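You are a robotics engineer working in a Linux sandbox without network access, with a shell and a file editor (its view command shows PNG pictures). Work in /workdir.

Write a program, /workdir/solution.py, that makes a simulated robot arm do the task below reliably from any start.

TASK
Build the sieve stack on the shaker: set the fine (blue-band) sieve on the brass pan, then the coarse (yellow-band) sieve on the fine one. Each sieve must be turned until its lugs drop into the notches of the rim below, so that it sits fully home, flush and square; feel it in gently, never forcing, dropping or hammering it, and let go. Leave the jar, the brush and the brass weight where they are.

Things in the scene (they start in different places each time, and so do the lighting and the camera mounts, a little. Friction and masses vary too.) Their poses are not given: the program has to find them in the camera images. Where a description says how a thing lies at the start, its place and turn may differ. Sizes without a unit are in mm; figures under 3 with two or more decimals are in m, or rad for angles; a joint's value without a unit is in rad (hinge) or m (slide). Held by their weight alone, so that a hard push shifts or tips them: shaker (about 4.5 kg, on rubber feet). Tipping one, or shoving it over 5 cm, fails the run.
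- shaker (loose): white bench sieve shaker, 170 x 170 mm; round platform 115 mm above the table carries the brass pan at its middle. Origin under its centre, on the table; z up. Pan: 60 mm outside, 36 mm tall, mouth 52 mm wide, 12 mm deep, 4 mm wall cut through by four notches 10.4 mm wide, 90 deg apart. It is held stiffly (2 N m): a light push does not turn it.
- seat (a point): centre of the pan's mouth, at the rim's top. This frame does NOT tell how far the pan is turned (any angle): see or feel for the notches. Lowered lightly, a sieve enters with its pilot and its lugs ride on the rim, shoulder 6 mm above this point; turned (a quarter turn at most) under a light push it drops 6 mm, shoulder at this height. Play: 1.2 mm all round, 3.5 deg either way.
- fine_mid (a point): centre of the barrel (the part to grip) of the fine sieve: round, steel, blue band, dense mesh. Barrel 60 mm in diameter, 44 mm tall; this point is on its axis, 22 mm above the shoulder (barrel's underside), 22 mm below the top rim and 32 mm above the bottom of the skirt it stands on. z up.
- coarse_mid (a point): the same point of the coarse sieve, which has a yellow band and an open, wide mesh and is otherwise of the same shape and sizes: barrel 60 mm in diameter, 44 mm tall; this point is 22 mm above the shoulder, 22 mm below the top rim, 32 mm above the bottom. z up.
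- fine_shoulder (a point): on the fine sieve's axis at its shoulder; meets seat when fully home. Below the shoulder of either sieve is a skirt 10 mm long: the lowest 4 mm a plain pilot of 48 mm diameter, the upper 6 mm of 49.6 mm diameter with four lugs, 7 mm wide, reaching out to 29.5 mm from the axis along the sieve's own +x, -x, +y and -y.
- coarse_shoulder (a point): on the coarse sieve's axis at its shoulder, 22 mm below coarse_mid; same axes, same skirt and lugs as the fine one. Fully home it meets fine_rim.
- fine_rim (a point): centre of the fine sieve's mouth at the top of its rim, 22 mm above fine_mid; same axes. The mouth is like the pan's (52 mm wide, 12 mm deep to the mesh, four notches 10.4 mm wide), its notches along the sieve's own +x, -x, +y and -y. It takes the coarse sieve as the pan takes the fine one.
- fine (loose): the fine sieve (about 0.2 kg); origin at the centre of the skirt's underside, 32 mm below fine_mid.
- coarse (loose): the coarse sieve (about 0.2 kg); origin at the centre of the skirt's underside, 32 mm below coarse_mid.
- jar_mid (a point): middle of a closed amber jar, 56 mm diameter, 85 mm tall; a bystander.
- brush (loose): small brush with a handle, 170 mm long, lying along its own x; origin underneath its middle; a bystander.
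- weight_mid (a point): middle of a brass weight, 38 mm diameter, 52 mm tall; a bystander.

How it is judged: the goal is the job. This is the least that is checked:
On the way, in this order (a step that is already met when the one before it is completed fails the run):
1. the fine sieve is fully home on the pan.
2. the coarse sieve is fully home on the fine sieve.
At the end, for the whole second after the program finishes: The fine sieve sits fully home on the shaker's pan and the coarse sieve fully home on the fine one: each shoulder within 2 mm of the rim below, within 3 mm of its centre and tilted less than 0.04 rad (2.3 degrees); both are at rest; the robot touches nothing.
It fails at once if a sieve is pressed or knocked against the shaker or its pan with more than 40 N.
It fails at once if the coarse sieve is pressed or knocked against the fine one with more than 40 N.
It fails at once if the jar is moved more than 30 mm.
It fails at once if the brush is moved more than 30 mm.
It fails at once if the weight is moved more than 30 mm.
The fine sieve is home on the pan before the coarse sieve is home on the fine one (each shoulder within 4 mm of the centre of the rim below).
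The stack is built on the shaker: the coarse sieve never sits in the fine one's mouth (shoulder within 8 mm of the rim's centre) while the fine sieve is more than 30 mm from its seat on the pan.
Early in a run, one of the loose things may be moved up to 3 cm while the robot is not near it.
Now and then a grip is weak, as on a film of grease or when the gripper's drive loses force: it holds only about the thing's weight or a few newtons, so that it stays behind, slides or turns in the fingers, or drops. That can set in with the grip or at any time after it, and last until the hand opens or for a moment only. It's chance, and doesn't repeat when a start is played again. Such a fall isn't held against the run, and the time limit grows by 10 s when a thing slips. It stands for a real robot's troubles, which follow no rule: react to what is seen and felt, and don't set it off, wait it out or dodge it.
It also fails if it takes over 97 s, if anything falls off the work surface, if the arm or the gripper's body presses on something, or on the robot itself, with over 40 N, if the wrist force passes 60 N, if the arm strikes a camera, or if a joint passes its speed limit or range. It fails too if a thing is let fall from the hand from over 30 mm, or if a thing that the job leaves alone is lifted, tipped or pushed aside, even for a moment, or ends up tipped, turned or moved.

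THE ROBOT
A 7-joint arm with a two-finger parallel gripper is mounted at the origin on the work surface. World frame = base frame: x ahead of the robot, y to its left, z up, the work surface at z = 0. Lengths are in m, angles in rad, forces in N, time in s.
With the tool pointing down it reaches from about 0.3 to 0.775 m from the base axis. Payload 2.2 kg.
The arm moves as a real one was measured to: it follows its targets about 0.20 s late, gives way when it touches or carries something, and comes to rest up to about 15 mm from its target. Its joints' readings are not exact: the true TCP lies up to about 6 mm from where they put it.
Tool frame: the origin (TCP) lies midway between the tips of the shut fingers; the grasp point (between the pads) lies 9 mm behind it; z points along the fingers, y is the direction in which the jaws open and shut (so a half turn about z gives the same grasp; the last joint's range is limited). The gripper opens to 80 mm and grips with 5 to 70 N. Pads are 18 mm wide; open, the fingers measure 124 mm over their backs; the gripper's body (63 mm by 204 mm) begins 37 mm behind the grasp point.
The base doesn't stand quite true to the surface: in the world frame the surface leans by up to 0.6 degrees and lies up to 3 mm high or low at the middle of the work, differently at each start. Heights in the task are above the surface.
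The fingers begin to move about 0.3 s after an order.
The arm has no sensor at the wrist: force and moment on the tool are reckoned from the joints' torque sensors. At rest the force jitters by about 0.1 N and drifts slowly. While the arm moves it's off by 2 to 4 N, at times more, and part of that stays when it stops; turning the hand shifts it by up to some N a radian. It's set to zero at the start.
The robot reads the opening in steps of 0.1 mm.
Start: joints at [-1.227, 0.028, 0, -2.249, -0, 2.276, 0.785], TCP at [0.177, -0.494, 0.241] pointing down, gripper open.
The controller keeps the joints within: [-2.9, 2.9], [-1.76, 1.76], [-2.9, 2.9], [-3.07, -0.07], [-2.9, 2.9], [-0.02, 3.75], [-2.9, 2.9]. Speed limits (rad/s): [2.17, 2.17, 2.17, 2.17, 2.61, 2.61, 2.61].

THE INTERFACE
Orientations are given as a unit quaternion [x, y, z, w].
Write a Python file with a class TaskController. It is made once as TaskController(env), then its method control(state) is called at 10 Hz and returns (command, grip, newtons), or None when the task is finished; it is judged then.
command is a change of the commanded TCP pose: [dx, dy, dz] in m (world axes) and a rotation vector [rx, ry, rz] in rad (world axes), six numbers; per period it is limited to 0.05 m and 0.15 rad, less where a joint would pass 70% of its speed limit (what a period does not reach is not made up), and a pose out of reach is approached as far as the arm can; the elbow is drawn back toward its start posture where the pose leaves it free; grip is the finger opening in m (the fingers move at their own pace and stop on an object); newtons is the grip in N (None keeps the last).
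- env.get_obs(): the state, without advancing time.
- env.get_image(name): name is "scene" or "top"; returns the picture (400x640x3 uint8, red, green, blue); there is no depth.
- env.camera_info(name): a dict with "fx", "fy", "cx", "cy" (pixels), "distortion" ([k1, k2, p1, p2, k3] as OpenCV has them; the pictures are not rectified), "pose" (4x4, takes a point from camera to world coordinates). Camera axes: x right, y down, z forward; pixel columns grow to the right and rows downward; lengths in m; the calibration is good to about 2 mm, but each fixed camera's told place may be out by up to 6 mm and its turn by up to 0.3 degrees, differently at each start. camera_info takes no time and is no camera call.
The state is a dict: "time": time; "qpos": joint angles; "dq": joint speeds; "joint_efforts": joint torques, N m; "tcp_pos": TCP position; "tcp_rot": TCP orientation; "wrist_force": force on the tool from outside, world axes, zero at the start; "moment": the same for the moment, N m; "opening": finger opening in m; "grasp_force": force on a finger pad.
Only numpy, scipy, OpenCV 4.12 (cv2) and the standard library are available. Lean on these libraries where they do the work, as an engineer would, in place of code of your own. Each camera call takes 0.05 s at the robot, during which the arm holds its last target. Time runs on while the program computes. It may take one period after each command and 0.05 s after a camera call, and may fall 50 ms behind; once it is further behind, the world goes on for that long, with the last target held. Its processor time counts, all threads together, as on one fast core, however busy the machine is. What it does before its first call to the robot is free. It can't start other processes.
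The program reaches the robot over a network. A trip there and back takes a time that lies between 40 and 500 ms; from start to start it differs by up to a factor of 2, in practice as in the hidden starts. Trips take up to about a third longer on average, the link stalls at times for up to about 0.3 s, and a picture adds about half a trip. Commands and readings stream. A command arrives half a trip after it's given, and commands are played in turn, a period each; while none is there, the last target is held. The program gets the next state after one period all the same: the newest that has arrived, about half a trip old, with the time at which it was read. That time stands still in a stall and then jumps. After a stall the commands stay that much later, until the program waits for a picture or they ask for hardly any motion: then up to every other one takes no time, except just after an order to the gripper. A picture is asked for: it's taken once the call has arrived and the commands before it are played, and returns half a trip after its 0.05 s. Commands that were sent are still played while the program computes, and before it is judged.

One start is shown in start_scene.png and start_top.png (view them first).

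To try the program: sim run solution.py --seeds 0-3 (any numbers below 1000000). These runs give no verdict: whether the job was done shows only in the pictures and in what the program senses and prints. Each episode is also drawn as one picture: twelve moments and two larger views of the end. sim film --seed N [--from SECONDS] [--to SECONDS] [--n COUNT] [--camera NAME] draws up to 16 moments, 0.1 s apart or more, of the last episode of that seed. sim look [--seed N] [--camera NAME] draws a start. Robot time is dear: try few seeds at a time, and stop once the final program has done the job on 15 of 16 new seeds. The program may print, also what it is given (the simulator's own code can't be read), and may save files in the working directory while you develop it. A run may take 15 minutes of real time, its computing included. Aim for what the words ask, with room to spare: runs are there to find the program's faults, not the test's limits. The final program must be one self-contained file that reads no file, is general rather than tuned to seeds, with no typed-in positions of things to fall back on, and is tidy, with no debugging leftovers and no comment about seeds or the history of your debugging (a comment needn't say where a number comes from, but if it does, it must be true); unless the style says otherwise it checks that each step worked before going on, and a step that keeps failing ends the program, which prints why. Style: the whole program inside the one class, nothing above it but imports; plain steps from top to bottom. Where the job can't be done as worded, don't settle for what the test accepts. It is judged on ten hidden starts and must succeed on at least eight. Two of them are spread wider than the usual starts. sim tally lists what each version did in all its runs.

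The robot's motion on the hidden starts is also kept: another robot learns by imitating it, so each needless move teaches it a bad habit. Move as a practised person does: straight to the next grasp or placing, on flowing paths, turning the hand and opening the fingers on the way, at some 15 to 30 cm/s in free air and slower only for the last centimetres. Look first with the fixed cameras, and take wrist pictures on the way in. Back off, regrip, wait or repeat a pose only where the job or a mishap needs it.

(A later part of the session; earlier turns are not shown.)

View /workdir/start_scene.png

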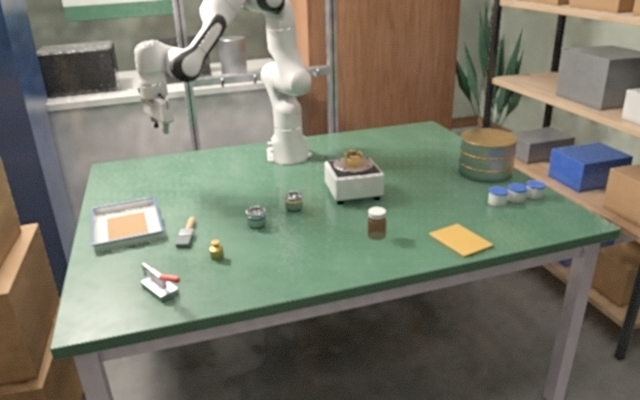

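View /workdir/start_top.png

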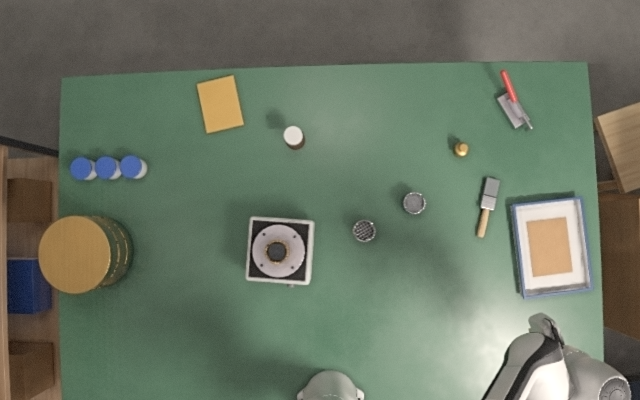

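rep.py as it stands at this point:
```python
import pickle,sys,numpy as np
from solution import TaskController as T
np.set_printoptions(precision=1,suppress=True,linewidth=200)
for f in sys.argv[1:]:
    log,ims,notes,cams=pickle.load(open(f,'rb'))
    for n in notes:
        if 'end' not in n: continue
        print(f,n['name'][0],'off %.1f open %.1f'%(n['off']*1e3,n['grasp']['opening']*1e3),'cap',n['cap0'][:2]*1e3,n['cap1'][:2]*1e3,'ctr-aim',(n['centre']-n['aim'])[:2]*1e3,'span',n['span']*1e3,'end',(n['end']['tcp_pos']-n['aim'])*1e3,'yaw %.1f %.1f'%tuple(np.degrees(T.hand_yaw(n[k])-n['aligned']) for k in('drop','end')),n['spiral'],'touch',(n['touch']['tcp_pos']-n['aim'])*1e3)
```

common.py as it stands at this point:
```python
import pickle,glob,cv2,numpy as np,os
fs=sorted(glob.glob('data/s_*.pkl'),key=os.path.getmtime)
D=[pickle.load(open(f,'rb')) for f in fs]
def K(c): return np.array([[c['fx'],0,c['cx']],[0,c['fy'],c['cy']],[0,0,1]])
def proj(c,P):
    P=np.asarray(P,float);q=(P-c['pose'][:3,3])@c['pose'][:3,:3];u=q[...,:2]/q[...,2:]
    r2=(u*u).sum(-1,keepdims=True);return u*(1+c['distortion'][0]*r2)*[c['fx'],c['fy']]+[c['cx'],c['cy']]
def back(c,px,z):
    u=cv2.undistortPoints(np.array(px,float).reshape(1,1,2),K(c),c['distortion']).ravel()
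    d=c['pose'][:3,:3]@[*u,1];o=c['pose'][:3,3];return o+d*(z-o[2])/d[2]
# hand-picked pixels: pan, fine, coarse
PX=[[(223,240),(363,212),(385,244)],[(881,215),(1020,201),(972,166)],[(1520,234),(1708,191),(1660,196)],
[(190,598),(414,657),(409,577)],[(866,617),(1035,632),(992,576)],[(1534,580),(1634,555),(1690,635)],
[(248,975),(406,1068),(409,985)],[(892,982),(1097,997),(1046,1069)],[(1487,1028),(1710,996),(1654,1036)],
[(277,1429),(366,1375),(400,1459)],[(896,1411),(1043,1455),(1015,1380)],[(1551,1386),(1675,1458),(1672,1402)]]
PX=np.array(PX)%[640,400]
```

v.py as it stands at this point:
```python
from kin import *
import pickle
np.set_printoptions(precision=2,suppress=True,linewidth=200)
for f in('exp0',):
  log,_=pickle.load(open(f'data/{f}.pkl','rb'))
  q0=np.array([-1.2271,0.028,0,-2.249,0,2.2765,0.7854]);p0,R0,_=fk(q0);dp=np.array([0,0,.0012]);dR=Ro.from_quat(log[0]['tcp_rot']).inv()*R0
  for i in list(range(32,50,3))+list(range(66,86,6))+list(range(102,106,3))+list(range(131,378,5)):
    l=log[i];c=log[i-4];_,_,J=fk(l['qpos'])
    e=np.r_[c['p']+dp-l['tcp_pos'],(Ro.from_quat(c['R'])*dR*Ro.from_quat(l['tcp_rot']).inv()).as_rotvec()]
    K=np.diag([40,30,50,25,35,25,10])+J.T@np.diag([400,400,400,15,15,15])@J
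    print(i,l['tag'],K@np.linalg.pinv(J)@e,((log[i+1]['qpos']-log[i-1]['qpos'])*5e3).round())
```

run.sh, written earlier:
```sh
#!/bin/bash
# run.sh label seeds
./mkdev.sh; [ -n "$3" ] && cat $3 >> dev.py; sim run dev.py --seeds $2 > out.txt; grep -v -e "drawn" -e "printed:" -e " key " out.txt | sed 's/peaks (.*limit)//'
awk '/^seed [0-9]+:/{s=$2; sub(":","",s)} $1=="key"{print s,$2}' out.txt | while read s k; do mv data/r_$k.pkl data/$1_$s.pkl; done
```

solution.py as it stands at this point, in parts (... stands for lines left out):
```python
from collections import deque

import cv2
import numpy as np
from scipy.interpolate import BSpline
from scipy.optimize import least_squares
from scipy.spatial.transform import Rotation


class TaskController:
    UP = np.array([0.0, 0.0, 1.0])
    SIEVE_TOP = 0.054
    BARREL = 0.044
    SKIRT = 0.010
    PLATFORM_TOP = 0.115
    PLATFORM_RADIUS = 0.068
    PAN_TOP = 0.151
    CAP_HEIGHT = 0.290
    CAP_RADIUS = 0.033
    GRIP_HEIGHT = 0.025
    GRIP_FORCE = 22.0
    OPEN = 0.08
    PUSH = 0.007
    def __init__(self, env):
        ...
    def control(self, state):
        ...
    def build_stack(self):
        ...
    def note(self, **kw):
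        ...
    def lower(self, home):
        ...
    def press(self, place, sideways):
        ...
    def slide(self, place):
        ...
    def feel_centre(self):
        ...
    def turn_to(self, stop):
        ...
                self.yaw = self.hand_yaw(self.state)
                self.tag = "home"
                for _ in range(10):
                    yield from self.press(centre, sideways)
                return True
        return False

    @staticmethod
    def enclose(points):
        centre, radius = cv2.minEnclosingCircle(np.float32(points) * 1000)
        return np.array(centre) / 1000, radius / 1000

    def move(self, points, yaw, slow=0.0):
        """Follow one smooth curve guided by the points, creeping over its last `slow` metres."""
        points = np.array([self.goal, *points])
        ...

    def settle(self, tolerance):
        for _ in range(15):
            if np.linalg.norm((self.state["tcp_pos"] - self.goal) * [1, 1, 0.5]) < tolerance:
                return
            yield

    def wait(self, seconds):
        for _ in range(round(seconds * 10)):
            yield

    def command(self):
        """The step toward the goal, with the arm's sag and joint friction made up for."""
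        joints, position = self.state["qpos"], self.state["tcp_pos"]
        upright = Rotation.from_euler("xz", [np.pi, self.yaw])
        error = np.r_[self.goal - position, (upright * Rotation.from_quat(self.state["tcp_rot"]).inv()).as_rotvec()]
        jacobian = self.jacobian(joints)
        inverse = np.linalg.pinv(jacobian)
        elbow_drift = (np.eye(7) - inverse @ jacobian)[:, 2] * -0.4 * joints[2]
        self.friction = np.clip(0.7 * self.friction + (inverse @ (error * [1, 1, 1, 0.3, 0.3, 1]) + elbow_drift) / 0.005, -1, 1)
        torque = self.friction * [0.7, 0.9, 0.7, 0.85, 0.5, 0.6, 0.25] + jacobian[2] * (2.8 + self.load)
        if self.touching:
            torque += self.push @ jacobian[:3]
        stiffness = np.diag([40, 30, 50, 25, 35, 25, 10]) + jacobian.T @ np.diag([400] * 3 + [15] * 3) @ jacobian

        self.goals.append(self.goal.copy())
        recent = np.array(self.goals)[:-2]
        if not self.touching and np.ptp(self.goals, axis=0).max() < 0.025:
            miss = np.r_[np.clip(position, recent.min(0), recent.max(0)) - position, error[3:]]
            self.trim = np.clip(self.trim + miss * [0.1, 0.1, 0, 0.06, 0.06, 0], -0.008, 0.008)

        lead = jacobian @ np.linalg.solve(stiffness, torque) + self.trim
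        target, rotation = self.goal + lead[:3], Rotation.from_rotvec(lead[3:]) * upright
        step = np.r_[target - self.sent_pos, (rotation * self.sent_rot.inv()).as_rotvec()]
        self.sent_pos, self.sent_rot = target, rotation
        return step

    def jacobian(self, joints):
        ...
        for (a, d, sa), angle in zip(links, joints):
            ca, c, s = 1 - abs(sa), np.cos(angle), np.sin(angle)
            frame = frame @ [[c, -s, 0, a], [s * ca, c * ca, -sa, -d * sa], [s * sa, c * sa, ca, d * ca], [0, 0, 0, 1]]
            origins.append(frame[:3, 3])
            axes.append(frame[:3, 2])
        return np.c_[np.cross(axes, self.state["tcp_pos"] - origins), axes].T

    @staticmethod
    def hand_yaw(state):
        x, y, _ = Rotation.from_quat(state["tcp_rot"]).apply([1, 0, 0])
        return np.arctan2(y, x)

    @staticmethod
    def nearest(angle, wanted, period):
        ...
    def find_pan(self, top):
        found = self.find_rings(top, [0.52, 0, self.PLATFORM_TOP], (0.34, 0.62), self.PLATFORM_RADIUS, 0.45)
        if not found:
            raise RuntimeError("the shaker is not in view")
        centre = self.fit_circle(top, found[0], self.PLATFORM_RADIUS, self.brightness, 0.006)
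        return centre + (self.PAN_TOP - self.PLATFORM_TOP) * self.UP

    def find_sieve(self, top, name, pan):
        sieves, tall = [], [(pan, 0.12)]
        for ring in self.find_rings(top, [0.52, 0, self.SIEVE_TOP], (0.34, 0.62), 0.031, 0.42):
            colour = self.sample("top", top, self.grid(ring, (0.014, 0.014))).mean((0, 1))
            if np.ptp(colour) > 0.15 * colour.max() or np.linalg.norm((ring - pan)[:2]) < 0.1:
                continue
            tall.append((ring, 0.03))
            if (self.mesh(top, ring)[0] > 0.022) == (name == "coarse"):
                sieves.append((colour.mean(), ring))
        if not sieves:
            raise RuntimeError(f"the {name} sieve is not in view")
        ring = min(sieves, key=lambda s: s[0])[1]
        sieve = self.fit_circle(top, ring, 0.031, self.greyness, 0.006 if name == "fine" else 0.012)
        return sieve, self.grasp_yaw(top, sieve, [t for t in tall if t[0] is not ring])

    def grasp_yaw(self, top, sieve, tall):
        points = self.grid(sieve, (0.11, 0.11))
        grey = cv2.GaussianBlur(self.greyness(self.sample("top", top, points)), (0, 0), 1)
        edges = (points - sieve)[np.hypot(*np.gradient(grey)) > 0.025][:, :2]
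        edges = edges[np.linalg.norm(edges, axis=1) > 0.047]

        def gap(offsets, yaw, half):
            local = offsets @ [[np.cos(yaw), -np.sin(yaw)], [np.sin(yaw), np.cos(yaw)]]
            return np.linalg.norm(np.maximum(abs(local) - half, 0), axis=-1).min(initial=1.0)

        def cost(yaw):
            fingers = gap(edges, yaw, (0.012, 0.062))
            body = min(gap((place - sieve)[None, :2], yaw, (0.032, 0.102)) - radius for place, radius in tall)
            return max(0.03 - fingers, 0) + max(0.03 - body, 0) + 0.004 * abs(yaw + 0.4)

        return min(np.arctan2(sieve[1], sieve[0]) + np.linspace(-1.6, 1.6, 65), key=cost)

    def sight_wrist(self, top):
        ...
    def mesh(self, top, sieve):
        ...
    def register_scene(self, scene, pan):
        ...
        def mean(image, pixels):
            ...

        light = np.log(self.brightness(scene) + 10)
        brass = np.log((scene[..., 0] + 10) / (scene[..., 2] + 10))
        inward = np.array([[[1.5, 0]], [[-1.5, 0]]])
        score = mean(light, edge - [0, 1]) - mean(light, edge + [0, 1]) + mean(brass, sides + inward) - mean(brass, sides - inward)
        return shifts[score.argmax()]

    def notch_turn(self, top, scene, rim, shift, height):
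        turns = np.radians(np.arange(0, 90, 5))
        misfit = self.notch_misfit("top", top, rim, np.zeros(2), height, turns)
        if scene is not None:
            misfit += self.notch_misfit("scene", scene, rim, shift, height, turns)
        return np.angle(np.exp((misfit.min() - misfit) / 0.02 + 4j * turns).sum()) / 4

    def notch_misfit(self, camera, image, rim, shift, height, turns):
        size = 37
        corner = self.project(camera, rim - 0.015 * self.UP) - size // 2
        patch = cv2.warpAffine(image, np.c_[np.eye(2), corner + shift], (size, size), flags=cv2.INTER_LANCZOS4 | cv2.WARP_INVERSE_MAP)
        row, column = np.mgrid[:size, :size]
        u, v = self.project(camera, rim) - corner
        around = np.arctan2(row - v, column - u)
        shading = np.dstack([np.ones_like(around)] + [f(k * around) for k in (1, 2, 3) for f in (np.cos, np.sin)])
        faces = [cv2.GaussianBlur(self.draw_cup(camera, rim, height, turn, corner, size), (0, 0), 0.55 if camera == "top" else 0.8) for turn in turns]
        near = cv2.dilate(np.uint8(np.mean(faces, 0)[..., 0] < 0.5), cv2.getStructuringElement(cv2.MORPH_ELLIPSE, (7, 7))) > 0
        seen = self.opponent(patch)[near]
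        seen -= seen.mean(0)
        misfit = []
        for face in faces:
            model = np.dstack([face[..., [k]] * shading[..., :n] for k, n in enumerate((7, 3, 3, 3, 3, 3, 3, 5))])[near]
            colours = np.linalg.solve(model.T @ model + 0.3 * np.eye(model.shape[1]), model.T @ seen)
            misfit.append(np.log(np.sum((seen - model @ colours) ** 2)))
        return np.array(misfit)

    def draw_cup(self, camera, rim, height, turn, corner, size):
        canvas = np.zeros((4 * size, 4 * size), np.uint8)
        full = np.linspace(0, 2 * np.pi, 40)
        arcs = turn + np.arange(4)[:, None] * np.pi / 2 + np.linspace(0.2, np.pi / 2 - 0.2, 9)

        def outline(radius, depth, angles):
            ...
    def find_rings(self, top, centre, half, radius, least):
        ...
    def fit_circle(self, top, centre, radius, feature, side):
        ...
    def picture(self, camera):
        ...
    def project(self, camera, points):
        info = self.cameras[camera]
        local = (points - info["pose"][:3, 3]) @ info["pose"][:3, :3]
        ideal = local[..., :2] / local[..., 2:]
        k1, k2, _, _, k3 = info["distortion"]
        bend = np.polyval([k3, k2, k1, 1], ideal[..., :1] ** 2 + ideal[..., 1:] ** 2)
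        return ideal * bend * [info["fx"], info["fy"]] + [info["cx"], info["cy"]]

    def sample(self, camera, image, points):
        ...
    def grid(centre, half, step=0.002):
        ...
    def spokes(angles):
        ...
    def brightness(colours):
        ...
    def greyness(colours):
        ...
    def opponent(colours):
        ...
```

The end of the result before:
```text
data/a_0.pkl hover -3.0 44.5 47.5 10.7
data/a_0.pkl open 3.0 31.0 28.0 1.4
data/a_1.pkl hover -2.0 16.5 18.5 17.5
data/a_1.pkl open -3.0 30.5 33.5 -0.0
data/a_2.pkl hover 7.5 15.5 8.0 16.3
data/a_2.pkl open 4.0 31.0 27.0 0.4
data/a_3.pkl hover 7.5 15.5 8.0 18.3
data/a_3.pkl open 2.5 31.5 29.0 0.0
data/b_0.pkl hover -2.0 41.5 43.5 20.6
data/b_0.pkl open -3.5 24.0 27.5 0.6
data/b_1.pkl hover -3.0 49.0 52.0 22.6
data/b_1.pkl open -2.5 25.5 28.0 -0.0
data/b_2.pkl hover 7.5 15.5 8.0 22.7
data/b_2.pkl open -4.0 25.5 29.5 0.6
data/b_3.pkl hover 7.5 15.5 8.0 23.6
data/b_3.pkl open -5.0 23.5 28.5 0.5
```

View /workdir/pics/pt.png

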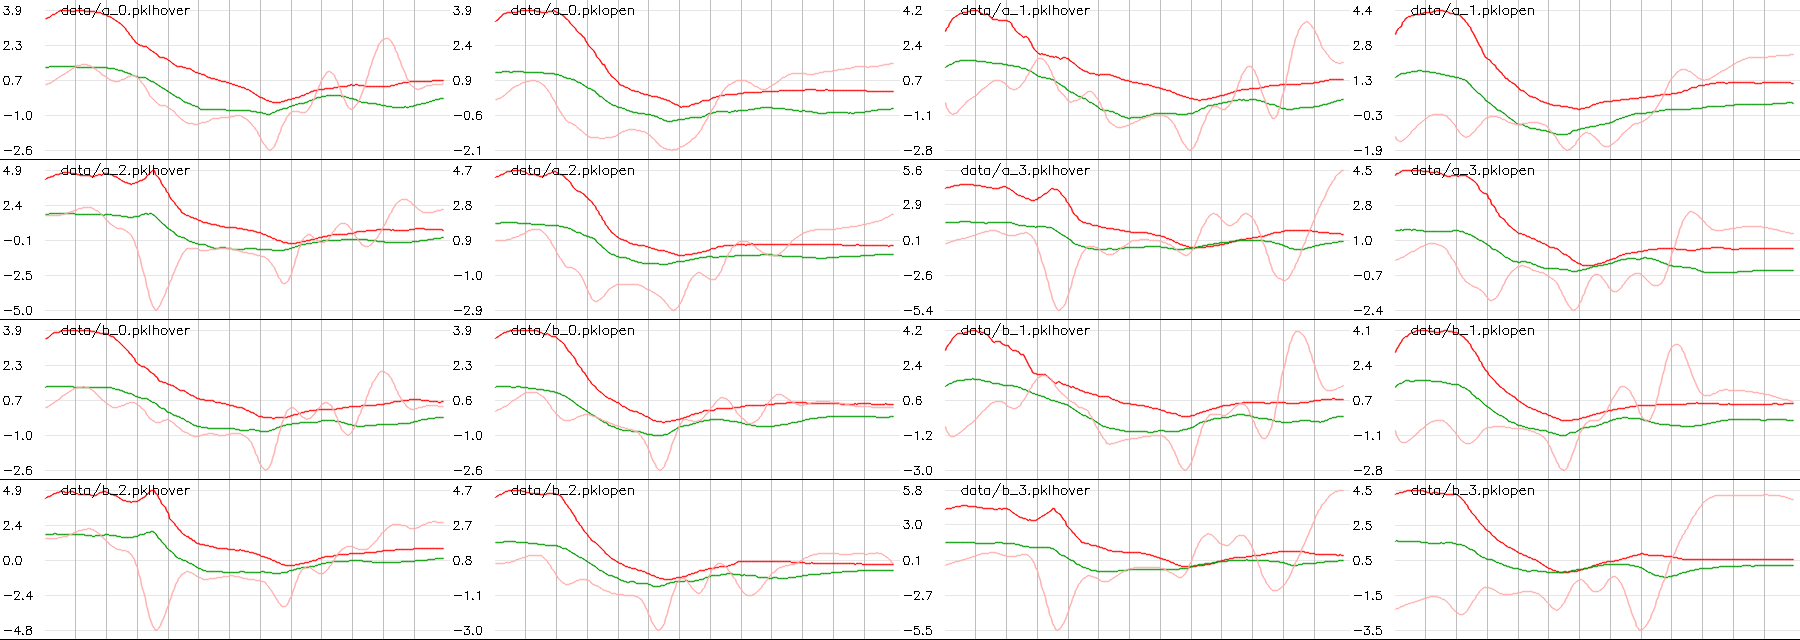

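```bash
cd /workdir; cp solution.py v1.py; cat > ed.py <<'E'
s=open('v1.py').read()
head='''from collections import deque

import cv2
import numpy as np
from scipy.interpolate import BSpline
from scipy.ndimage import gaussian_filter1d
from scipy.optimize import least_squares
from scipy.spatial.transform import Rotation


class TaskController:
    UP = np.array([0.0, 0.0, 1.0])
    LEVEL = np.array([1.0, 1.0, 0.0])
    SIEVE_TOP = 0.054
    BARREL = 0.044
    ON_RIM = 0.010
    ON_LUGS = 0.006
    PLATFORM_TOP = 0.115
    PLATFORM_RADIUS = 0.068
    PAN_HEIGHT = 0.036
    CAP_HEIGHT = 0.285
    CAP_RADIUS = 0.033
    GRIP_DEPTH = 0.030
    GRIP_FORCE = 28.0
    OPEN = 0.08
    PUSH = 6.5

    class Mishap(Exception):
        """A step went wrong in a way that taking the sieve afresh may mend."""

    def __init__(self, env):
        self.env = env
        self.cameras = {name: env.camera_info(name) for name in ("top", "scene")}
        self.state = env.get_obs()
        self.states = deque([self.state] * 10, maxlen=10)
        self.goal, self.yaw = self.tcp.copy(), self.hand_yaw(self.state)
        self.goals = deque([self.tcp] * 9, maxlen=9)
        self.sent_pos, self.sent_rot = self.tcp + 0.001 * self.UP, Rotation.from_quat(self.state["tcp_rot"])
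        self.friction, self.trim = np.zeros(7), np.zeros(6)
        self.jaws, self.holding, self.push = self.OPEN, False, np.zeros(3)
        self.arm_to_view = np.zeros(3)
        self.felt_seat = None
        self.steps = self.build_stack()

    def control(self, state):
        self.state = state
        self.states.append(state)
        try:
            if self.holding and state["opening"] < 0.054:
                self.steps.throw(self.Mishap("it slipped out of the fingers"))
            else:
                next(self.steps)
        except StopIteration:
            return None
        except RuntimeError as why:
            print("Stopped:", why)
            return None
        return self.command(), self.jaws, self.GRIP_FORCE

    # ---- The job ----

    def build_stack(self):
        top, scene = self.picture("top"), self.picture("scene")
        self.pan = self.find_pan(top)
        self.scene_shift = self.register_scene(scene, self.pan)
        self.notches = self.notch_turn(top, scene, self.pan, self.scene_shift, self.PAN_HEIGHT)
        top = yield from self.draw_near(top)
        for name in ("fine", "coarse"):
            for _ in range(4):
                try:
                    yield from self.pick(name, top)
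                    yield from self.carry(name)
                    yield from self.seat(name)
                    top = yield from self.release(name)
                    break
                except self.Mishap as why:
                    print(f"Trouble with the {name} sieve: {why}")
                    yield from self.let_go()
                    top = yield from self.look_from_aside()
            else:
                raise RuntimeError(f"the {name} sieve was not seated in four tries")
        yield from self.move([self.goal + 0.08 * self.UP], self.yaw)
        print("Both sieves are home.")

    def draw_near(self, top):
        sieve, yaw, top = yield from self.look_for("fine", top)
        back = (self.goal - sieve) * self.LEVEL
        yield from self.move([sieve + 0.14 * back / np.linalg.norm(back) + 0.08 * self.UP], yaw)
        yield
        top = self.picture("top")
        self.sight_wrist(top)
        return top

    def pick(self, name, top):
        sieve, yaw, top = yield from self.look_for(name, top)
        lugs = self.mesh(top, sieve)[1] if name == "coarse" else self.notch_turn(top, None, sieve, None, 0.046)
        grasp = sieve - self.arm_to_view - self.GRIP_DEPTH * self.UP
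        way = [grasp + 0.09 * self.UP, grasp + 0.04 * self.UP, grasp]
        if np.linalg.norm((self.goal - self.pan)[:2]) < 0.05:
            way = [self.goal + 0.03 * self.UP, self.goal + 0.065 * self.UP, self.goal + 0.05 * self.UP + 0.6 * (grasp - self.goal) * self.LEVEL] + way
        for _ in chain(self.move(way, yaw, slow=0.05), self.settle(0.0025)):
            if self.tcp[2] < sieve[2] + 0.015 and self.state["wrist_force"][2] - self.states[0]["wrist_force"][2] > 9:
                raise self.Mishap("a finger came down on something")
            yield
        self.jaws = 0.04
        yield from self.wait(0.2)
        self.sight_wrist(self.picture("top"))
        yield from self.wait(2.0, until=lambda: self.state["opening"] < 0.063)
        yield
        if not 0.056 < self.state["opening"] < 0.063:
            raise self.Mishap("the fingers did not close on its barrel")
        self.holding = True
        yaw = self.hand_yaw(self.state)
        self.lugs_in_hand = lugs - yaw
        self.off_centre = (sieve - self.arm_to_view - self.tcp) @ self.spokes(yaw)
        self.over_shoulder = self.tcp[2] - sieve[2] + self.BARREL
        self.note(name=name, sieve=sieve, pan=self.pan, shift=self.scene_shift, off=self.off_centre, grasp=self.state, cap0=self.arm_to_view, lugs=lugs, notches=self.notches)

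    def carry(self, name):
        aligned = self.nearest(self.notches - self.lugs_in_hand, -0.35, np.pi / 2)
        yaw = aligned - (0.19 if name == "fine" else 0.09)
        hover = self.home_tcp(name, yaw) + (self.ON_RIM + 0.012) * self.UP
        across = (hover - self.goal) * self.LEVEL
        distance = np.linalg.norm(across)
        way = [self.goal + 0.015 * self.UP, hover]
        if distance > 0.05:
            crest = hover + 0.02 * self.UP - across * min(0.3 + 0.14 / distance, 1)
            way = [self.goal + 0.04 * self.UP, self.goal + 0.09 * self.UP, crest, hover + 0.035 * self.UP, hover]
        yield from self.move(way, yaw, slow=0.025)
        yield
        self.sight_wrist(self.picture("top"))
        height = self.band_lift(self.picture("scene"), name)
        self.note(hover=self.state, hoverband=height, cap1=self.arm_to_view, aim=self.home_tcp(name, yaw), aligned=aligned)

    def seat(self, name):
        home = self.home_tcp(name, self.yaw)
        centre, self.home, start = home[:2], home[2], self.yaw
        yield from self.lower(centre)
        self.note(touch=self.state)
        if self.tcp[2] > self.home + self.ON_LUGS + (0 if name == "fine" else 0.0015):
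            centre = yield from self.find_mouth(centre, name)
        for sweep, stop in enumerate((0.45, -0.2, -0.7, -1.2)):
            if self.tcp[2] < self.home + 0.002:
                break
            if sweep or name == "fine":
                centre = yield from self.feel_centre()
            if (yield from self.turn(centre, start + stop, ease=bool(sweep) or name == "coarse")):
                break
        else:
            raise self.Mishap("its lugs did not drop into the notches")
        self.note(drop=self.state, centre=np.r_[centre, 0])
        yield from self.sink()
        self.note(end=self.state)

    def release(self, name):
        yaw = self.hand_yaw(self.state)
        seat = self.tcp + self.off_centre * self.spokes(yaw) - self.over_shoulder * self.UP
        yield from self.let_go()
        lift = self.band_lift(self.picture("scene"), name)
        self.note(lift=lift)
        if lift > 0.0045:
            raise self.Mishap("it does not sit flush")
        if name == "fine":
            self.felt_seat, self.notches = seat, yaw + self.lugs_in_hand
            return self.picture("top")

    def home_tcp(self, name, yaw):
        seat = self.pan - self.arm_to_view if name == "fine" else self.felt_seat + self.BARREL * self.UP
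        return seat - self.off_centre * self.spokes(yaw) + self.over_shoulder * self.UP

    def let_go(self):
        self.jaws, self.holding, self.push = self.OPEN, False, np.zeros(3)
        self.goal[2] = max(self.goal[2], self.tcp[2])
        yield from self.wait(0.4)

    def look_for(self, name, top):
        for retry in range(3):
            if retry:
                top = yield from self.look_from_aside()
            found = self.find_sieve(top, name)
            if found:
                return *found, top
        raise RuntimeError(f"the {name} sieve is nowhere to be seen standing upright")

    def look_from_aside(self):
        bearing = max(np.arctan2(self.goal[1], self.goal[0]) - 0.55, -1.3)
        aside = 0.45 * self.spokes(bearing) + 0.28 * self.UP
        above = np.r_[self.goal[:2], min(self.goal[2] + 0.15, 0.3)]
        yield from self.move([(self.goal + above) / 2, above, aside], bearing)
        yield from self.wait(0.2)
        return self.picture("top")

    def note(self, **kw):
        pass

    # ---- Feeling the sieve in ----

    def lower(self, centre):
        self.goal[:2] = centre
        for _ in range(80):
            self.goal[2] = max(self.goal[2] - 0.002, self.tcp[2] - 0.008, self.home - 0.014)
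            yield
            if self.tcp[2] - self.goals[-5][2] > 0.004 and self.height_is_steady():
                return
        raise self.Mishap("there was no rim under it")

    def find_mouth(self, aim, name):
        level, angle, trace = self.tcp[2], 0.0, []
        for reach in np.arange(0.002, 0.013 if name == "fine" else 0.008, 0.00018):
            angle += 0.45
            yield from self.slide(aim + reach * self.spokes(angle)[:2])
            trace.append(self.tcp[:2])
            if self.tcp[2] < level - 0.002:
                self.home = level - self.ON_RIM
                self.note(spiral=len(trace))
                return self.tcp[:2]
            if name == "fine" and reach > 0.007 and self.enclose(trace)[1] < 0.003:
                break
        self.note(spiral=-len(trace))
        return self.enclose(trace)[0]

    def feel_centre(self):
        way = self.goal - self.tcp
        trace = [self.tcp[:2]]
        for angle in np.arctan2(way[1], way[0]) + 0.5 * np.arange(15):
            yield from self.slide(self.enclose(trace)[0] + 0.007 * self.spokes(angle)[:2])
            trace.append(self.tcp[:2])
        for _ in range(4):
            yield from self.slide(self.enclose(trace)[0])
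            trace.append(self.tcp[:2])
        self.note(span=self.enclose(trace)[1])
        return self.enclose(trace)[0]

    def turn(self, centre, stop, ease):
        level, hold = self.tcp[2], np.zeros(2)
        rate = 0.009 if ease else 0.02
        side = np.array([-centre[1], centre[0]]) / np.linalg.norm(centre)
        for tick in range(int(abs(stop - self.yaw) / rate) + 4):
            self.yaw += np.clip(stop - self.yaw, -rate, rate)
            miss = centre - self.tcp[:2]
            sway = side * np.sin(0.5 * tick) * ease
            hold = np.clip(hold + 160 * (miss - 0.8 * ease * side * (miss @ side)), -3, 3)
            yield from self.press(centre + 0.004 * sway, hold + 1.5 * sway)
            if self.tcp[2] < min(level, self.home + self.ON_LUGS + 0.001) - 0.0015:
                return True
        return False

    def sink(self):
        self.yaw = self.hand_yaw(self.state)
        for tick in range(25):
            yield from self.press(self.tcp[:2] if tick < 4 else self.goal[:2], np.zeros(2))
            if tick > 5 and self.height_is_steady() and self.tcp[2] < self.home + 0.002:
                return

    def slide(self, place):
        way = place - self.tcp[:2]
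        yield from self.press(place, 1.5 * way / max(np.linalg.norm(way), 0.002))

    def press(self, place, sideways):
        self.goal, self.push = np.r_[place, max(self.tcp[2], self.home - 0.002)], np.r_[sideways, -self.PUSH]
        yield

    def height_is_steady(self):
        before = self.states[-3]
        return before["tcp_pos"][2] - self.tcp[2] < 0.003 * (self.state["time"] - before["time"])

'''.replace("from collections import deque\n","from collections import deque\nfrom itertools import chain\n")
s=head+s[s.index('    @staticmethod\n    def enclose'):]
s=s.replace('''    def wait(self, seconds):
        for _ in range(round(seconds * 10)):
''','''    def wait(self, seconds, until=lambda: False):
        for _ in range(round(seconds * 10)):
            if until():
                return
''')
s=s.replace("(2.8 + self.load)\n        if self.touching:\n            torque +=","(2.8 + 2 * self.holding)\n        torque +=").replace("not self.touching","not self.push.any()")
s=s.replace("(self.PAN_TOP - self.PLATFORM_TOP)","self.PAN_HEIGHT")
s=s.replace('''    @staticmethod
    def hand_yaw''','''    @property
    def tcp(self):
        return self.state["tcp_pos"]

    @staticmethod
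    def hand_yaw''')
a=s.index('    def find_sieve');b=s.index('    def grasp_yaw')
s=s[:a]+'''    def find_sieve(self, top, name):
        on_table = self.find_rings(top, [0.52, 0, self.SIEVE_TOP], (0.34, 0.62), 0.031, 0.42)
        on_table = [ring for ring in on_table if np.linalg.norm((ring - self.pan)[:2]) > 0.1]
        stack_top = self.pan + (self.ON_LUGS + self.BARREL * (1 if name == "fine" else 2)) * self.UP
        sieves = []
        for ring in on_table + self.find_rings(top, stack_top, (0.05, 0.05), 0.029, 0.35)[:1]:
            rim = np.median(self.sample("top", top, ring + 0.027 * self.spokes(np.linspace(0, 2 * np.pi, 40))[None])[0], axis=0)
            if np.ptp(rim) < 0.16 * rim.max() and (self.mesh(top, ring)[0] > 0.022) == (name == "coarse"):
                sieves.append((rim.mean(), ring))
        if not sieves:
            return None
        ring = min(sieves, key=lambda s: s[0])[1]
        if ring[2] > self.PLATFORM_TOP:
            return ring, -0.35
        sieve = self.fit_circle(top, ring, 0.031, self.greyness, 0.006 if name == "fine" else 0.012)
        return sieve, self.grasp_yaw(top, sieve, [(self.pan, 0.12)] + [(other, 0.03) for other in on_table if other is not ring])

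    def band_lift(self, scene, name):
        toward = self.cameras["scene"]["pose"][:3, 3] - self.pan
        front = self.pan + 0.03 * self.spokes(np.arctan2(toward[1], toward[0]) + np.linspace(-0.9, 0.9, 19))
        lifts = np.arange(-0.02, 0.045, 0.0005)
        heights = lifts + 0.0245 + (0 if name == "fine" else self.BARREL)
        pixels = self.project("scene", front + heights[:, None, None] * self.UP) + self.scene_shift
        yellow = np.median(self.opponent(cv2.remap(scene, np.float32(pixels), None, cv2.INTER_CUBIC))[..., 2], axis=1)
        band = gaussian_filter1d(yellow, 6, order=2) * (1 if name == "fine" else -1)
        return lifts[np.argmax(band * (abs(lifts - 0.012) < 0.017))]

'''+s[b:]
open('solution.py','w').write(s)
E
python3 ed.py
cat > rep.py <<'E'
import pickle,sys,numpy as np,itertools
from solution import TaskController as T
np.set_printoptions(precision=1,suppress=True,linewidth=200)
for f in sys.argv[1:]:
    log,ims,notes,cams=pickle.load(open(f,'rb'))
    for n in notes:
        if 'end' not in n: print(f,n['name'],'--');continue
        L=[l for l in log if n['grasp']['time']+.2<l['time']<n['end']['time']]
        A=[l for l in log if l['time']<n['grasp']['time'] and l['tcp_pos'][2]>n['sieve'][2]+.003][-1]
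        print(f[5:-4],n['name'][0],'entry',(A['tcp_pos']-A['p'])[:2]*1e3,'off %.1f op %.1f gf %.0f'%(n['off']*1e3,min(l['opening'] for l in L)*1e3,min(l['grasp_force'] for l in L)),'touch',(n['touch']['tcp_pos']-n['aim'])*1e3,'end',(n['end']['tcp_pos']-n['aim'])*1e3,'yaw %.1f'%np.degrees(T.hand_yaw(n['end'])-n['aligned']),'sp',n.get('spiral'),'r %.1f'%(n.get('span',0)*1e3),'lift %.1f hov %.1f'%(n.get('lift',-1)*1e3,1e3*(n.get('hoverband',0)-n['hover']['tcp_pos'][2]+n['end']['tcp_pos'][2])),'t %.1f'%(n['end']['time']-n['touch']['time']))
E
./run.sh c 0-3; python3 rep.py data/c_*.pkl; python3 pc.py data/c_?.pkl
```

View /workdir/pics/plot.png

```text
seed 0: ran (30.67 s, 0.53 s of it while the program computed)
  : {'wrist_N': 11.17, 'joint_speed': 0.44}
    Trouble with the fine sieve: a finger came down on something
    Trouble with the fine sieve: a finger came down on something
    Trouble with the fine sieve: a finger came down on something
    Trouble with the fine sieve: a finger came down on something
    Stopped: the fine sieve was not seated in four tries
seed 1: ran (39.19 s, 0.39 s of it while the program computed)
  : {'wrist_N': 8.36, 'joint_speed': 0.5}
    Trouble with the fine sieve: the fingers did not close on its barrel
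    Both sieves are home.
seed 2: ran (37.72 s, 0.53 s of it while the program computed)
  : {'wrist_N': 41.26, 'joint_speed': 0.64}
    Trouble with the fine sieve: the fingers did not close on its barrel
    Trouble with the fine sieve: the fingers did not close on its barrel
    Trouble with the fine sieve: the fingers did not close on its barrel
    Trouble with the fine sieve: a finger came down on something
    Stopped: the fine sieve was not seated in four tries
seed 3: ran (32.95 s, 0.54 s of it while the program computed)
  : {'wrist_N': 12.2, 'joint_speed': 0.58}
    Trouble with the fine sieve: a finger came down on something
    Trouble with the fine sieve: a finger came down on something
    Trouble with the fine sieve: a finger came down on something
    Trouble with the fine sieve: a finger came down on something
    Stopped: the fine sieve was not seated in four tries
4 run
c_1 f entry [-5.6  5.8] off 1.9 op 59.5 gf 28 touch [ 0.4  0.8 10.2] end [ 3.2 -3.7  0.7] yaw 2.1 sp 16 r 2.6 lift 2.5 hov 2.6 t 5.6
c_1 c entry [-1.8  1.9] off -0.2 op 59.5 gf 28 touch [ 0.2  0.9 -0.4] end [ 0.   0.8 -0.4] yaw -5.0 sp None r 0.0 lift -2.0 hov -2.1 t 0.7
Traceback (most recent call last):
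  File "/workdir/pc.py", line 15, in <module>
    t=T.__new__(T);t.cameras=cams;pan=[n['pan'] for n in notes if 'pan' in n][-1]
                                      ~~~~~~~~~~~~~~~~~~~~~~~~~~~~~~~~~~~~~~~^^^^
IndexError: list index out of range
```

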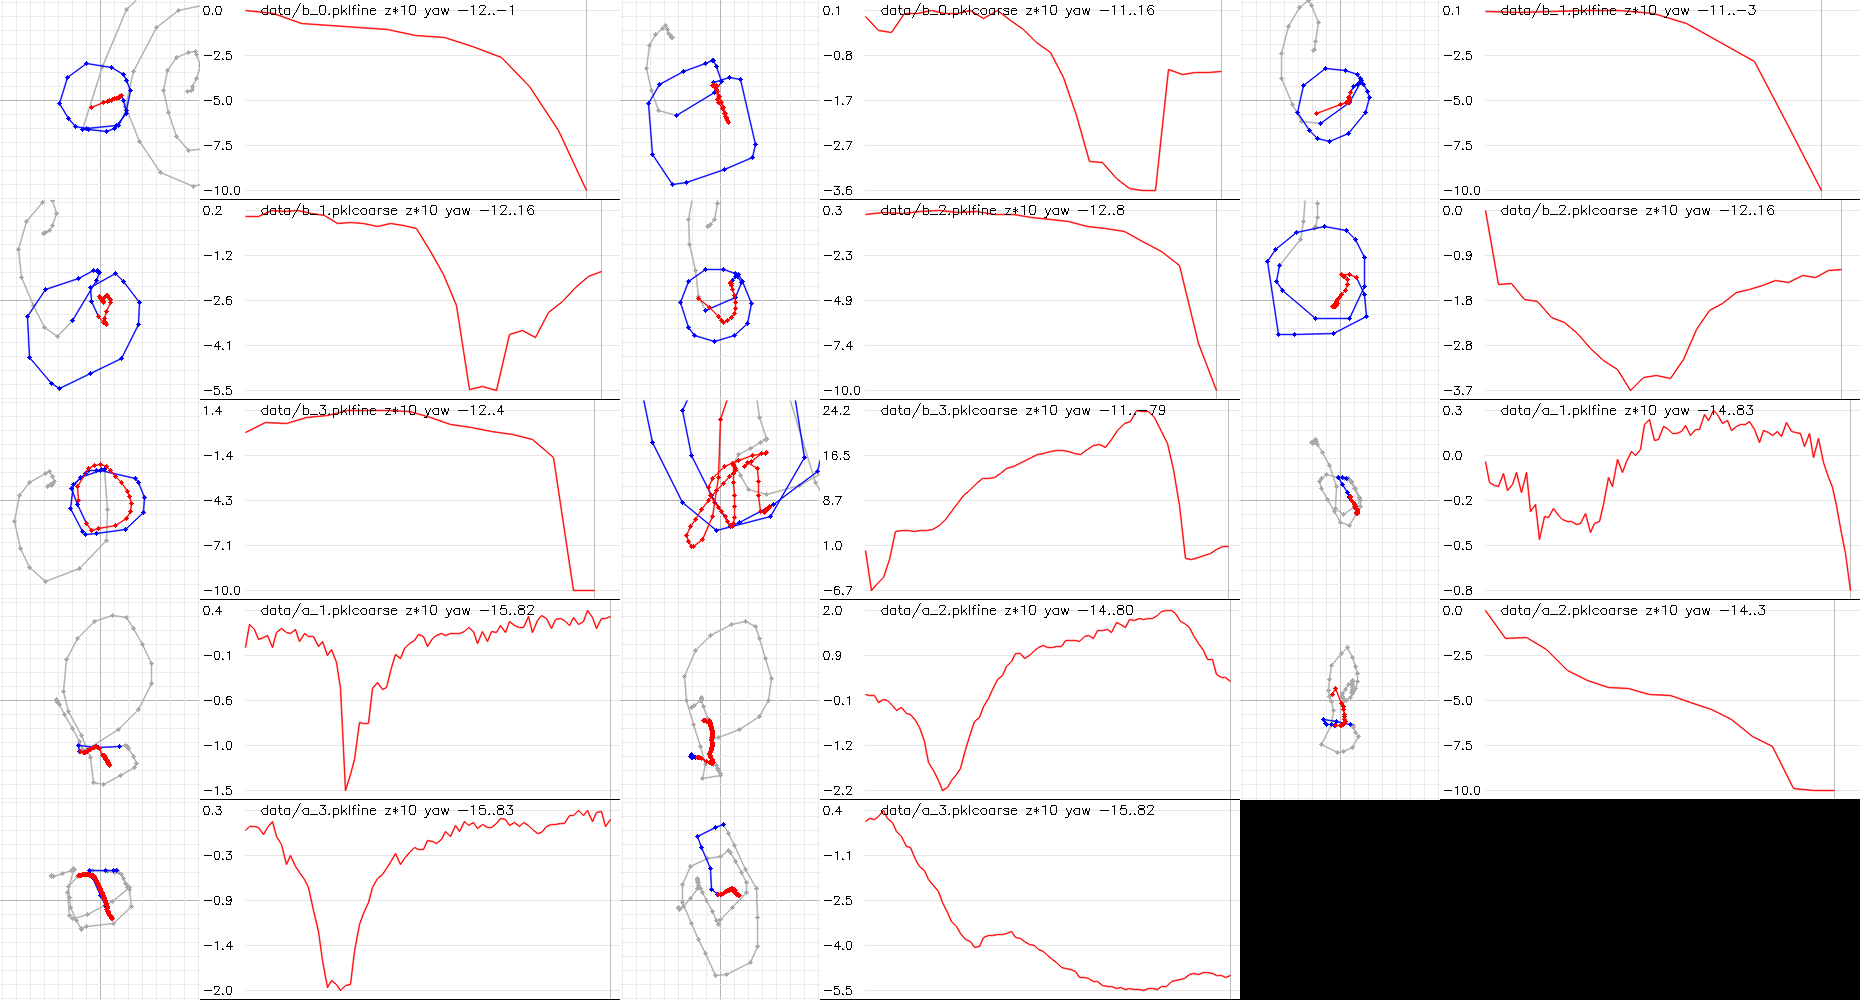

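```bash
cd /workdir; cat > v.py <<'E'
from common import *
from solution import TaskController as T
np.set_printoptions(precision=3,suppress=True,linewidth=200)
def test(cams,top,label):
    t=T.__new__(T);t.cameras=cams;top=top.astype(np.float32);t.pan=t.find_pan(top)
    r=t.find_rings(top,t.pan+.05*t.UP,(.05,.05),.029,.35)[:1]
    sp=t.spokes(np.linspace(0,6.28,40))
    f=lambda p,R:np.median(t.sample('top',top,p+R*sp[None])[0],axis=0)
    b=t.opponent(t.sample('top',top,t.pan+.028*sp[None]))[0,:,2]
    s=t.find_sieve(top,'fine')
    print(label,s and s[0],[(x-t.pan,f(x,.027).round()) for x in r],np.percentile(b,[25,50,75]))
for d in D: test({'top':d['top_i'],'scene':d['scene_i']},d['top'][0],'bare')
for f in sorted(glob.glob('data/[ab]_?.pkl')):
    log,ims,n,c=pickle.load(open(f,'rb'));test(c,[i for i in ims if i[0]=='close'][1][2],f)
E
python3 v.py; python3 pl.py data/c_1.pkl
```

View /workdir/pics/plot.png

```text
bare [ 0.515 -0.11   0.054] [(array([ 0.002, -0.018,  0.05 ]), array([149., 129., 106.], dtype=float32))] [0.312 0.354 0.371]
bare [0.726 0.06  0.054] [(array([-0.002, -0.016,  0.05 ]), array([157., 135., 109.], dtype=float32))] [0.311 0.35  0.385]
bare [0.768 0.099 0.054] [(array([ 0.   , -0.016,  0.05 ]), array([131., 116.,  95.], dtype=float32))] [0.293 0.333 0.391]
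bare [0.762 0.05  0.054] [(array([-0.004, -0.024,  0.05 ]), array([125., 110.,  85.], dtype=float32))] [0.256 0.309 0.431]
bare [0.73  0.019 0.054] [(array([ 0.004, -0.016,  0.05 ]), array([149., 135., 121.], dtype=float32))] [0.335 0.377 0.426]
bare [0.765 0.047 0.054] [(array([-0.008, -0.014,  0.05 ]), array([132., 113.,  96.], dtype=float32))] [0.307 0.342 0.406]
bare [0.749 0.044 0.054] [(array([-0.002, -0.006,  0.05 ]), array([140., 132., 114.], dtype=float32))] [0.34  0.368 0.407]
bare [0.727 0.085 0.054] [(array([-0.012, -0.016,  0.05 ]), array([147., 131., 113.], dtype=float32))] [0.279 0.312 0.363]
bare [0.785 0.093 0.054] [(array([ 0.006, -0.018,  0.05 ]), array([126., 115., 100.], dtype=float32))] [0.296 0.34  0.383]
bare [0.745 0.075 0.054] [(array([ 0.  , -0.01,  0.05]), array([146., 127., 106.], dtype=float32))] [0.355 0.371 0.408]
bare [0.782 0.072 0.054] [(array([ 0.002, -0.014,  0.05 ]), array([128., 114.,  98.], dtype=float32))] [0.297 0.328 0.361]
bare [0.752 0.084 0.054] [(array([-0.01 , -0.012,  0.05 ]), array([157., 142., 122.], dtype=float32))] [0.37  0.402 0.413]
data/a_0.pkl [0.727 0.061 0.054] [(array([ 0.   , -0.004,  0.05 ]), array([129., 126., 122.], dtype=float32))] [0.039 0.052 0.083]
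data/a_1.pkl [0.745 0.048 0.054] [(array([ 0.002, -0.004,  0.05 ]), array([162., 159., 154.], dtype=float32))] [0.025 0.049 0.158]
data/a_2.pkl [0.765 0.047 0.054] [(array([-0.002, -0.002,  0.05 ]), array([146., 141., 138.], dtype=float32))] [0.039 0.06  0.166]
data/a_3.pkl [0.769 0.099 0.054] [(array([ 0.002, -0.004,  0.05 ]), array([149., 143., 142.], dtype=float32))] [0.043 0.055 0.086]
data/b_0.pkl [0.727 0.06  0.054] [(array([ 0.   , -0.004,  0.05 ]), array([153., 148., 145.], dtype=float32))] [0.044 0.061 0.111]
data/b_1.pkl [0.745 0.048 0.054] [(array([ 0.004, -0.004,  0.05 ]), array([162., 160., 157.], dtype=float32))] [0.027 0.054 0.125]
data/b_2.pkl [0.765 0.047 0.054] [(array([-0.004, -0.004,  0.05 ]), array([140., 135., 132.], dtype=float32))] [0.044 0.064 0.141]
data/b_3.pkl [0.767 0.101 0.054] [(array([ 0.   , -0.006,  0.05 ]), array([143., 138., 137.], dtype=float32))] [0.044 0.055 0.074]
```

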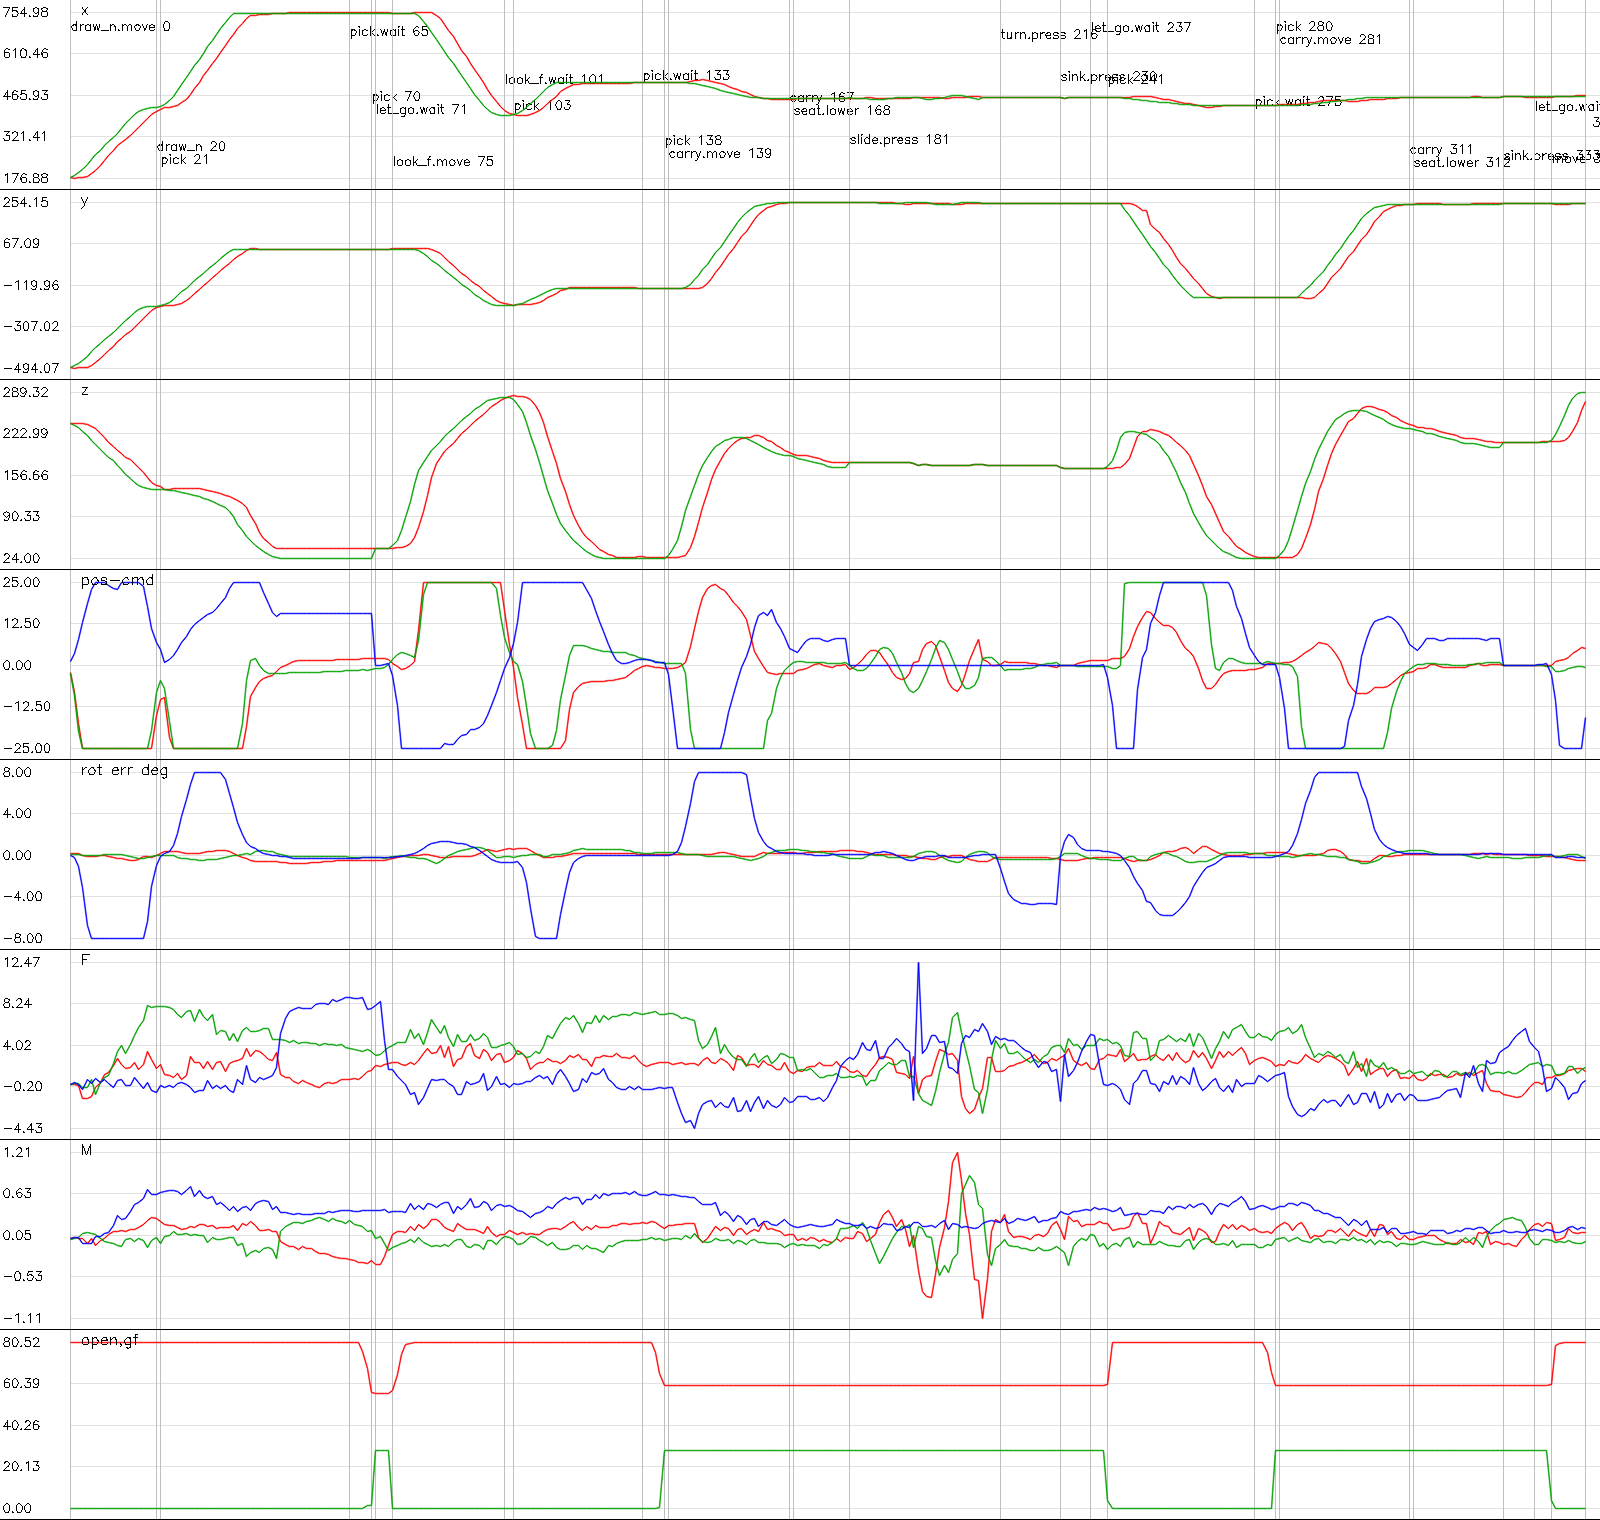

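```bash
cd /workdir; cat > ed.py <<'E'
s=open('solution.py').read()
a=s.index('    def find_sieve');b=s.index('    def band_lift')
s=s[:a]+'''    def find_jar(self, top, scene):
        def amber(ring):
            toward = (self.cameras["scene"]["pose"][:3, 3] - ring) * self.LEVEL
            side = self.grid(ring + 0.03 * toward / np.linalg.norm(toward) - 0.015 * self.UP, (0.02, 0.014))
            return np.median(self.opponent(self.sample("scene", scene, side))[..., 1])

        self.dbg = [round(float(amber(ring)), 2) for ring in self.grey_rings(top)]
        return [ring for ring in self.grey_rings(top) if amber(ring) > 0.1]

    def grey_rings(self, top):
        rings = []
        for ring in self.find_rings(top, [0.52, 0, self.SIEVE_TOP], (0.34, 0.62), 0.031, 0.42):
            colour = self.sample("top", top, self.grid(ring, (0.014, 0.014))).mean((0, 1))
            if np.ptp(colour) < 0.15 * colour.max() and np.linalg.norm((ring - self.pan)[:2]) > 0.1:
                rings.append((colour.mean(), ring))
        return [ring for _, ring in sorted(rings, key=lambda item: item[0])]

    def find_sieve(self, top, name):
        def has_its_mesh(ring):
            return (self.mesh(top, ring)[0] > 0.022) == (name == "coarse")

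        rim = self.pan + 0.028 * self.spokes(np.linspace(0, 2 * np.pi, 40))[None]
        if np.median(self.opponent(self.sample("top", top, rim))[..., 2]) < 0.18 and np.linalg.norm((self.tcp - self.pan)[:2]) > 0.15:
            stack_top = self.pan + (self.ON_LUGS + self.BARREL * (1 if name == "fine" else 2)) * self.UP
            if has_its_mesh(stack_top):
                return stack_top, -0.35
        rings = self.grey_rings(top)
        for ring in rings:
            if has_its_mesh(ring) and all(np.linalg.norm(ring - jar) > 0.05 for jar in self.jars):
                sieve = self.fit_circle(top, ring, 0.031, self.greyness, 0.006 if name == "fine" else 0.012)
                return sieve, self.grasp_yaw(top, sieve, [(self.pan, 0.12)] + [(other, 0.03) for other in rings if other is not ring])
        return None

'''+s[b:]
s=s.replace('''        self.notches = self.notch_turn(top, scene''','''        self.jars = self.find_jar(top, scene)
        self.notches = self.notch_turn(top, scene''')
# the scene offset now lives in the projection
s=s.replace("self.scene_shift = self.register_scene(scene, self.pan)",'self.shift["scene"] = self.register_scene(scene, self.pan)')
s=s.replace("        self.felt_seat = None\n",'        self.shift = {"top": np.zeros(2), "scene": np.zeros(2)}\n        self.felt_seat = None\n')
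s=s.replace('+ [info["cx"], info["cy"]]','+ [info["cx"], info["cy"]] + self.shift[camera]')
s=s.replace("self.pan, self.scene_shift, self.PAN","self.pan, self.PAN").replace("shift=self.scene_shift",'shift=self.shift["scene"]').replace(" + self.scene_shift","")
s=s.replace("sieve, None, 0.046","sieve, 0.046").replace("rim, shift, height","rim, height").replace("rim, np.zeros(2), height","rim, height").replace("corner + shift","corner")
open('solution.py','w').write(s)
E
python3 ed.py; cat > v.py <<'E'
from common import *
from solution import TaskController as T
np.set_printoptions(precision=3,suppress=True,linewidth=200)
for d,px in zip(D,PX):
    t=T.__new__(T);t.cameras={'top':d['top_i'],'scene':d['scene_i']};top=d['top'][0].astype(np.float32);sc=d['scene'][0].astype(np.float32);t.shift={'top':np.zeros(2),'scene':np.zeros(2)};t.state=d['st']
    t.pan=t.find_pan(top);t.shift['scene']=t.register_scene(sc,t.pan);t.jars=t.find_jar(top,sc)
    S=[t.find_sieve(top,n) for n in('fine','coarse')]
    print(t.dbg,len(t.jars),[(round(float(np.linalg.norm(s[0]-back(d['top_i'],p,.054))*1e3)),round(float(np.degrees(s[1])))) for s,p in zip(S,px[1:])],t.shift['scene'],np.degrees([t.notch_turn(top,sc,t.pan,.036),t.notch_turn(top,None,t.pan,.036),t.notch_turn(top,None,S[0][0],.046),t.notch_turn(top,sc,S[0][0],.046)]).round()%90)
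E
python3 v.py
```

```text
[-0.12, -0.39, 0.43] 1 [(3, 5), (4, 4)] [-2.   1.5] [86. 86. 24. 24.]
[-0.15, -0.35, 0.1] 1 [(2, -9), (1, 13)] [-0.5  -5.75] [ 8. 11.  9.  6.]
[0.06, -0.22, 0.27] 1 [(1, -38), (1, -38)] [0.5  1.25] [55. 57.  0. 89.]
[-0.09, -0.19, 0.11] 1 [(2, -22), (1, -23)] [-1.75 -1.5 ] [45. 41. 22. 19.]
[-0.0, -0.2, 0.32] 1 [(1, -22), (2, -4)] [-0.75 -3.25] [83. 85. 49. 50.]
[0.04, -0.22, 0.56] 1 [(2, -23), (1, -23)] [ 0.   -1.75] [80. 84. 25. 25.]
[-0.32, -0.13, 0.24] 1 [(2, -23), (3, -24)] [1.25 2.75] [45. 29. 25. 16.]
[0.06, -0.11, 0.42] 1 [(1, -98), (1, -22)] [ 1.75 -3.  ] [61. 64. 85. 84.]
[-0.03, -0.11, 0.26] 1 [(1, -54), (1, -22)] [-0.25 -0.75] [40. 40. 71. 74.]
[-0.01, -0.33, 0.44] 1 [(1, -23), (1, -23)] [-1.25 -1.5 ] [32. 26.  4.  4.]
[-0.16, -0.34, 0.16] 1 [(1, -24), (1, -24)] [ 2.25 -0.5 ] [77. 74. 40. 40.]
[-0.04, -0.19, 0.71] 1 [(2, -23), (1, -22)] [-1.5   0.75] [44. 32. 69. 69.]
```

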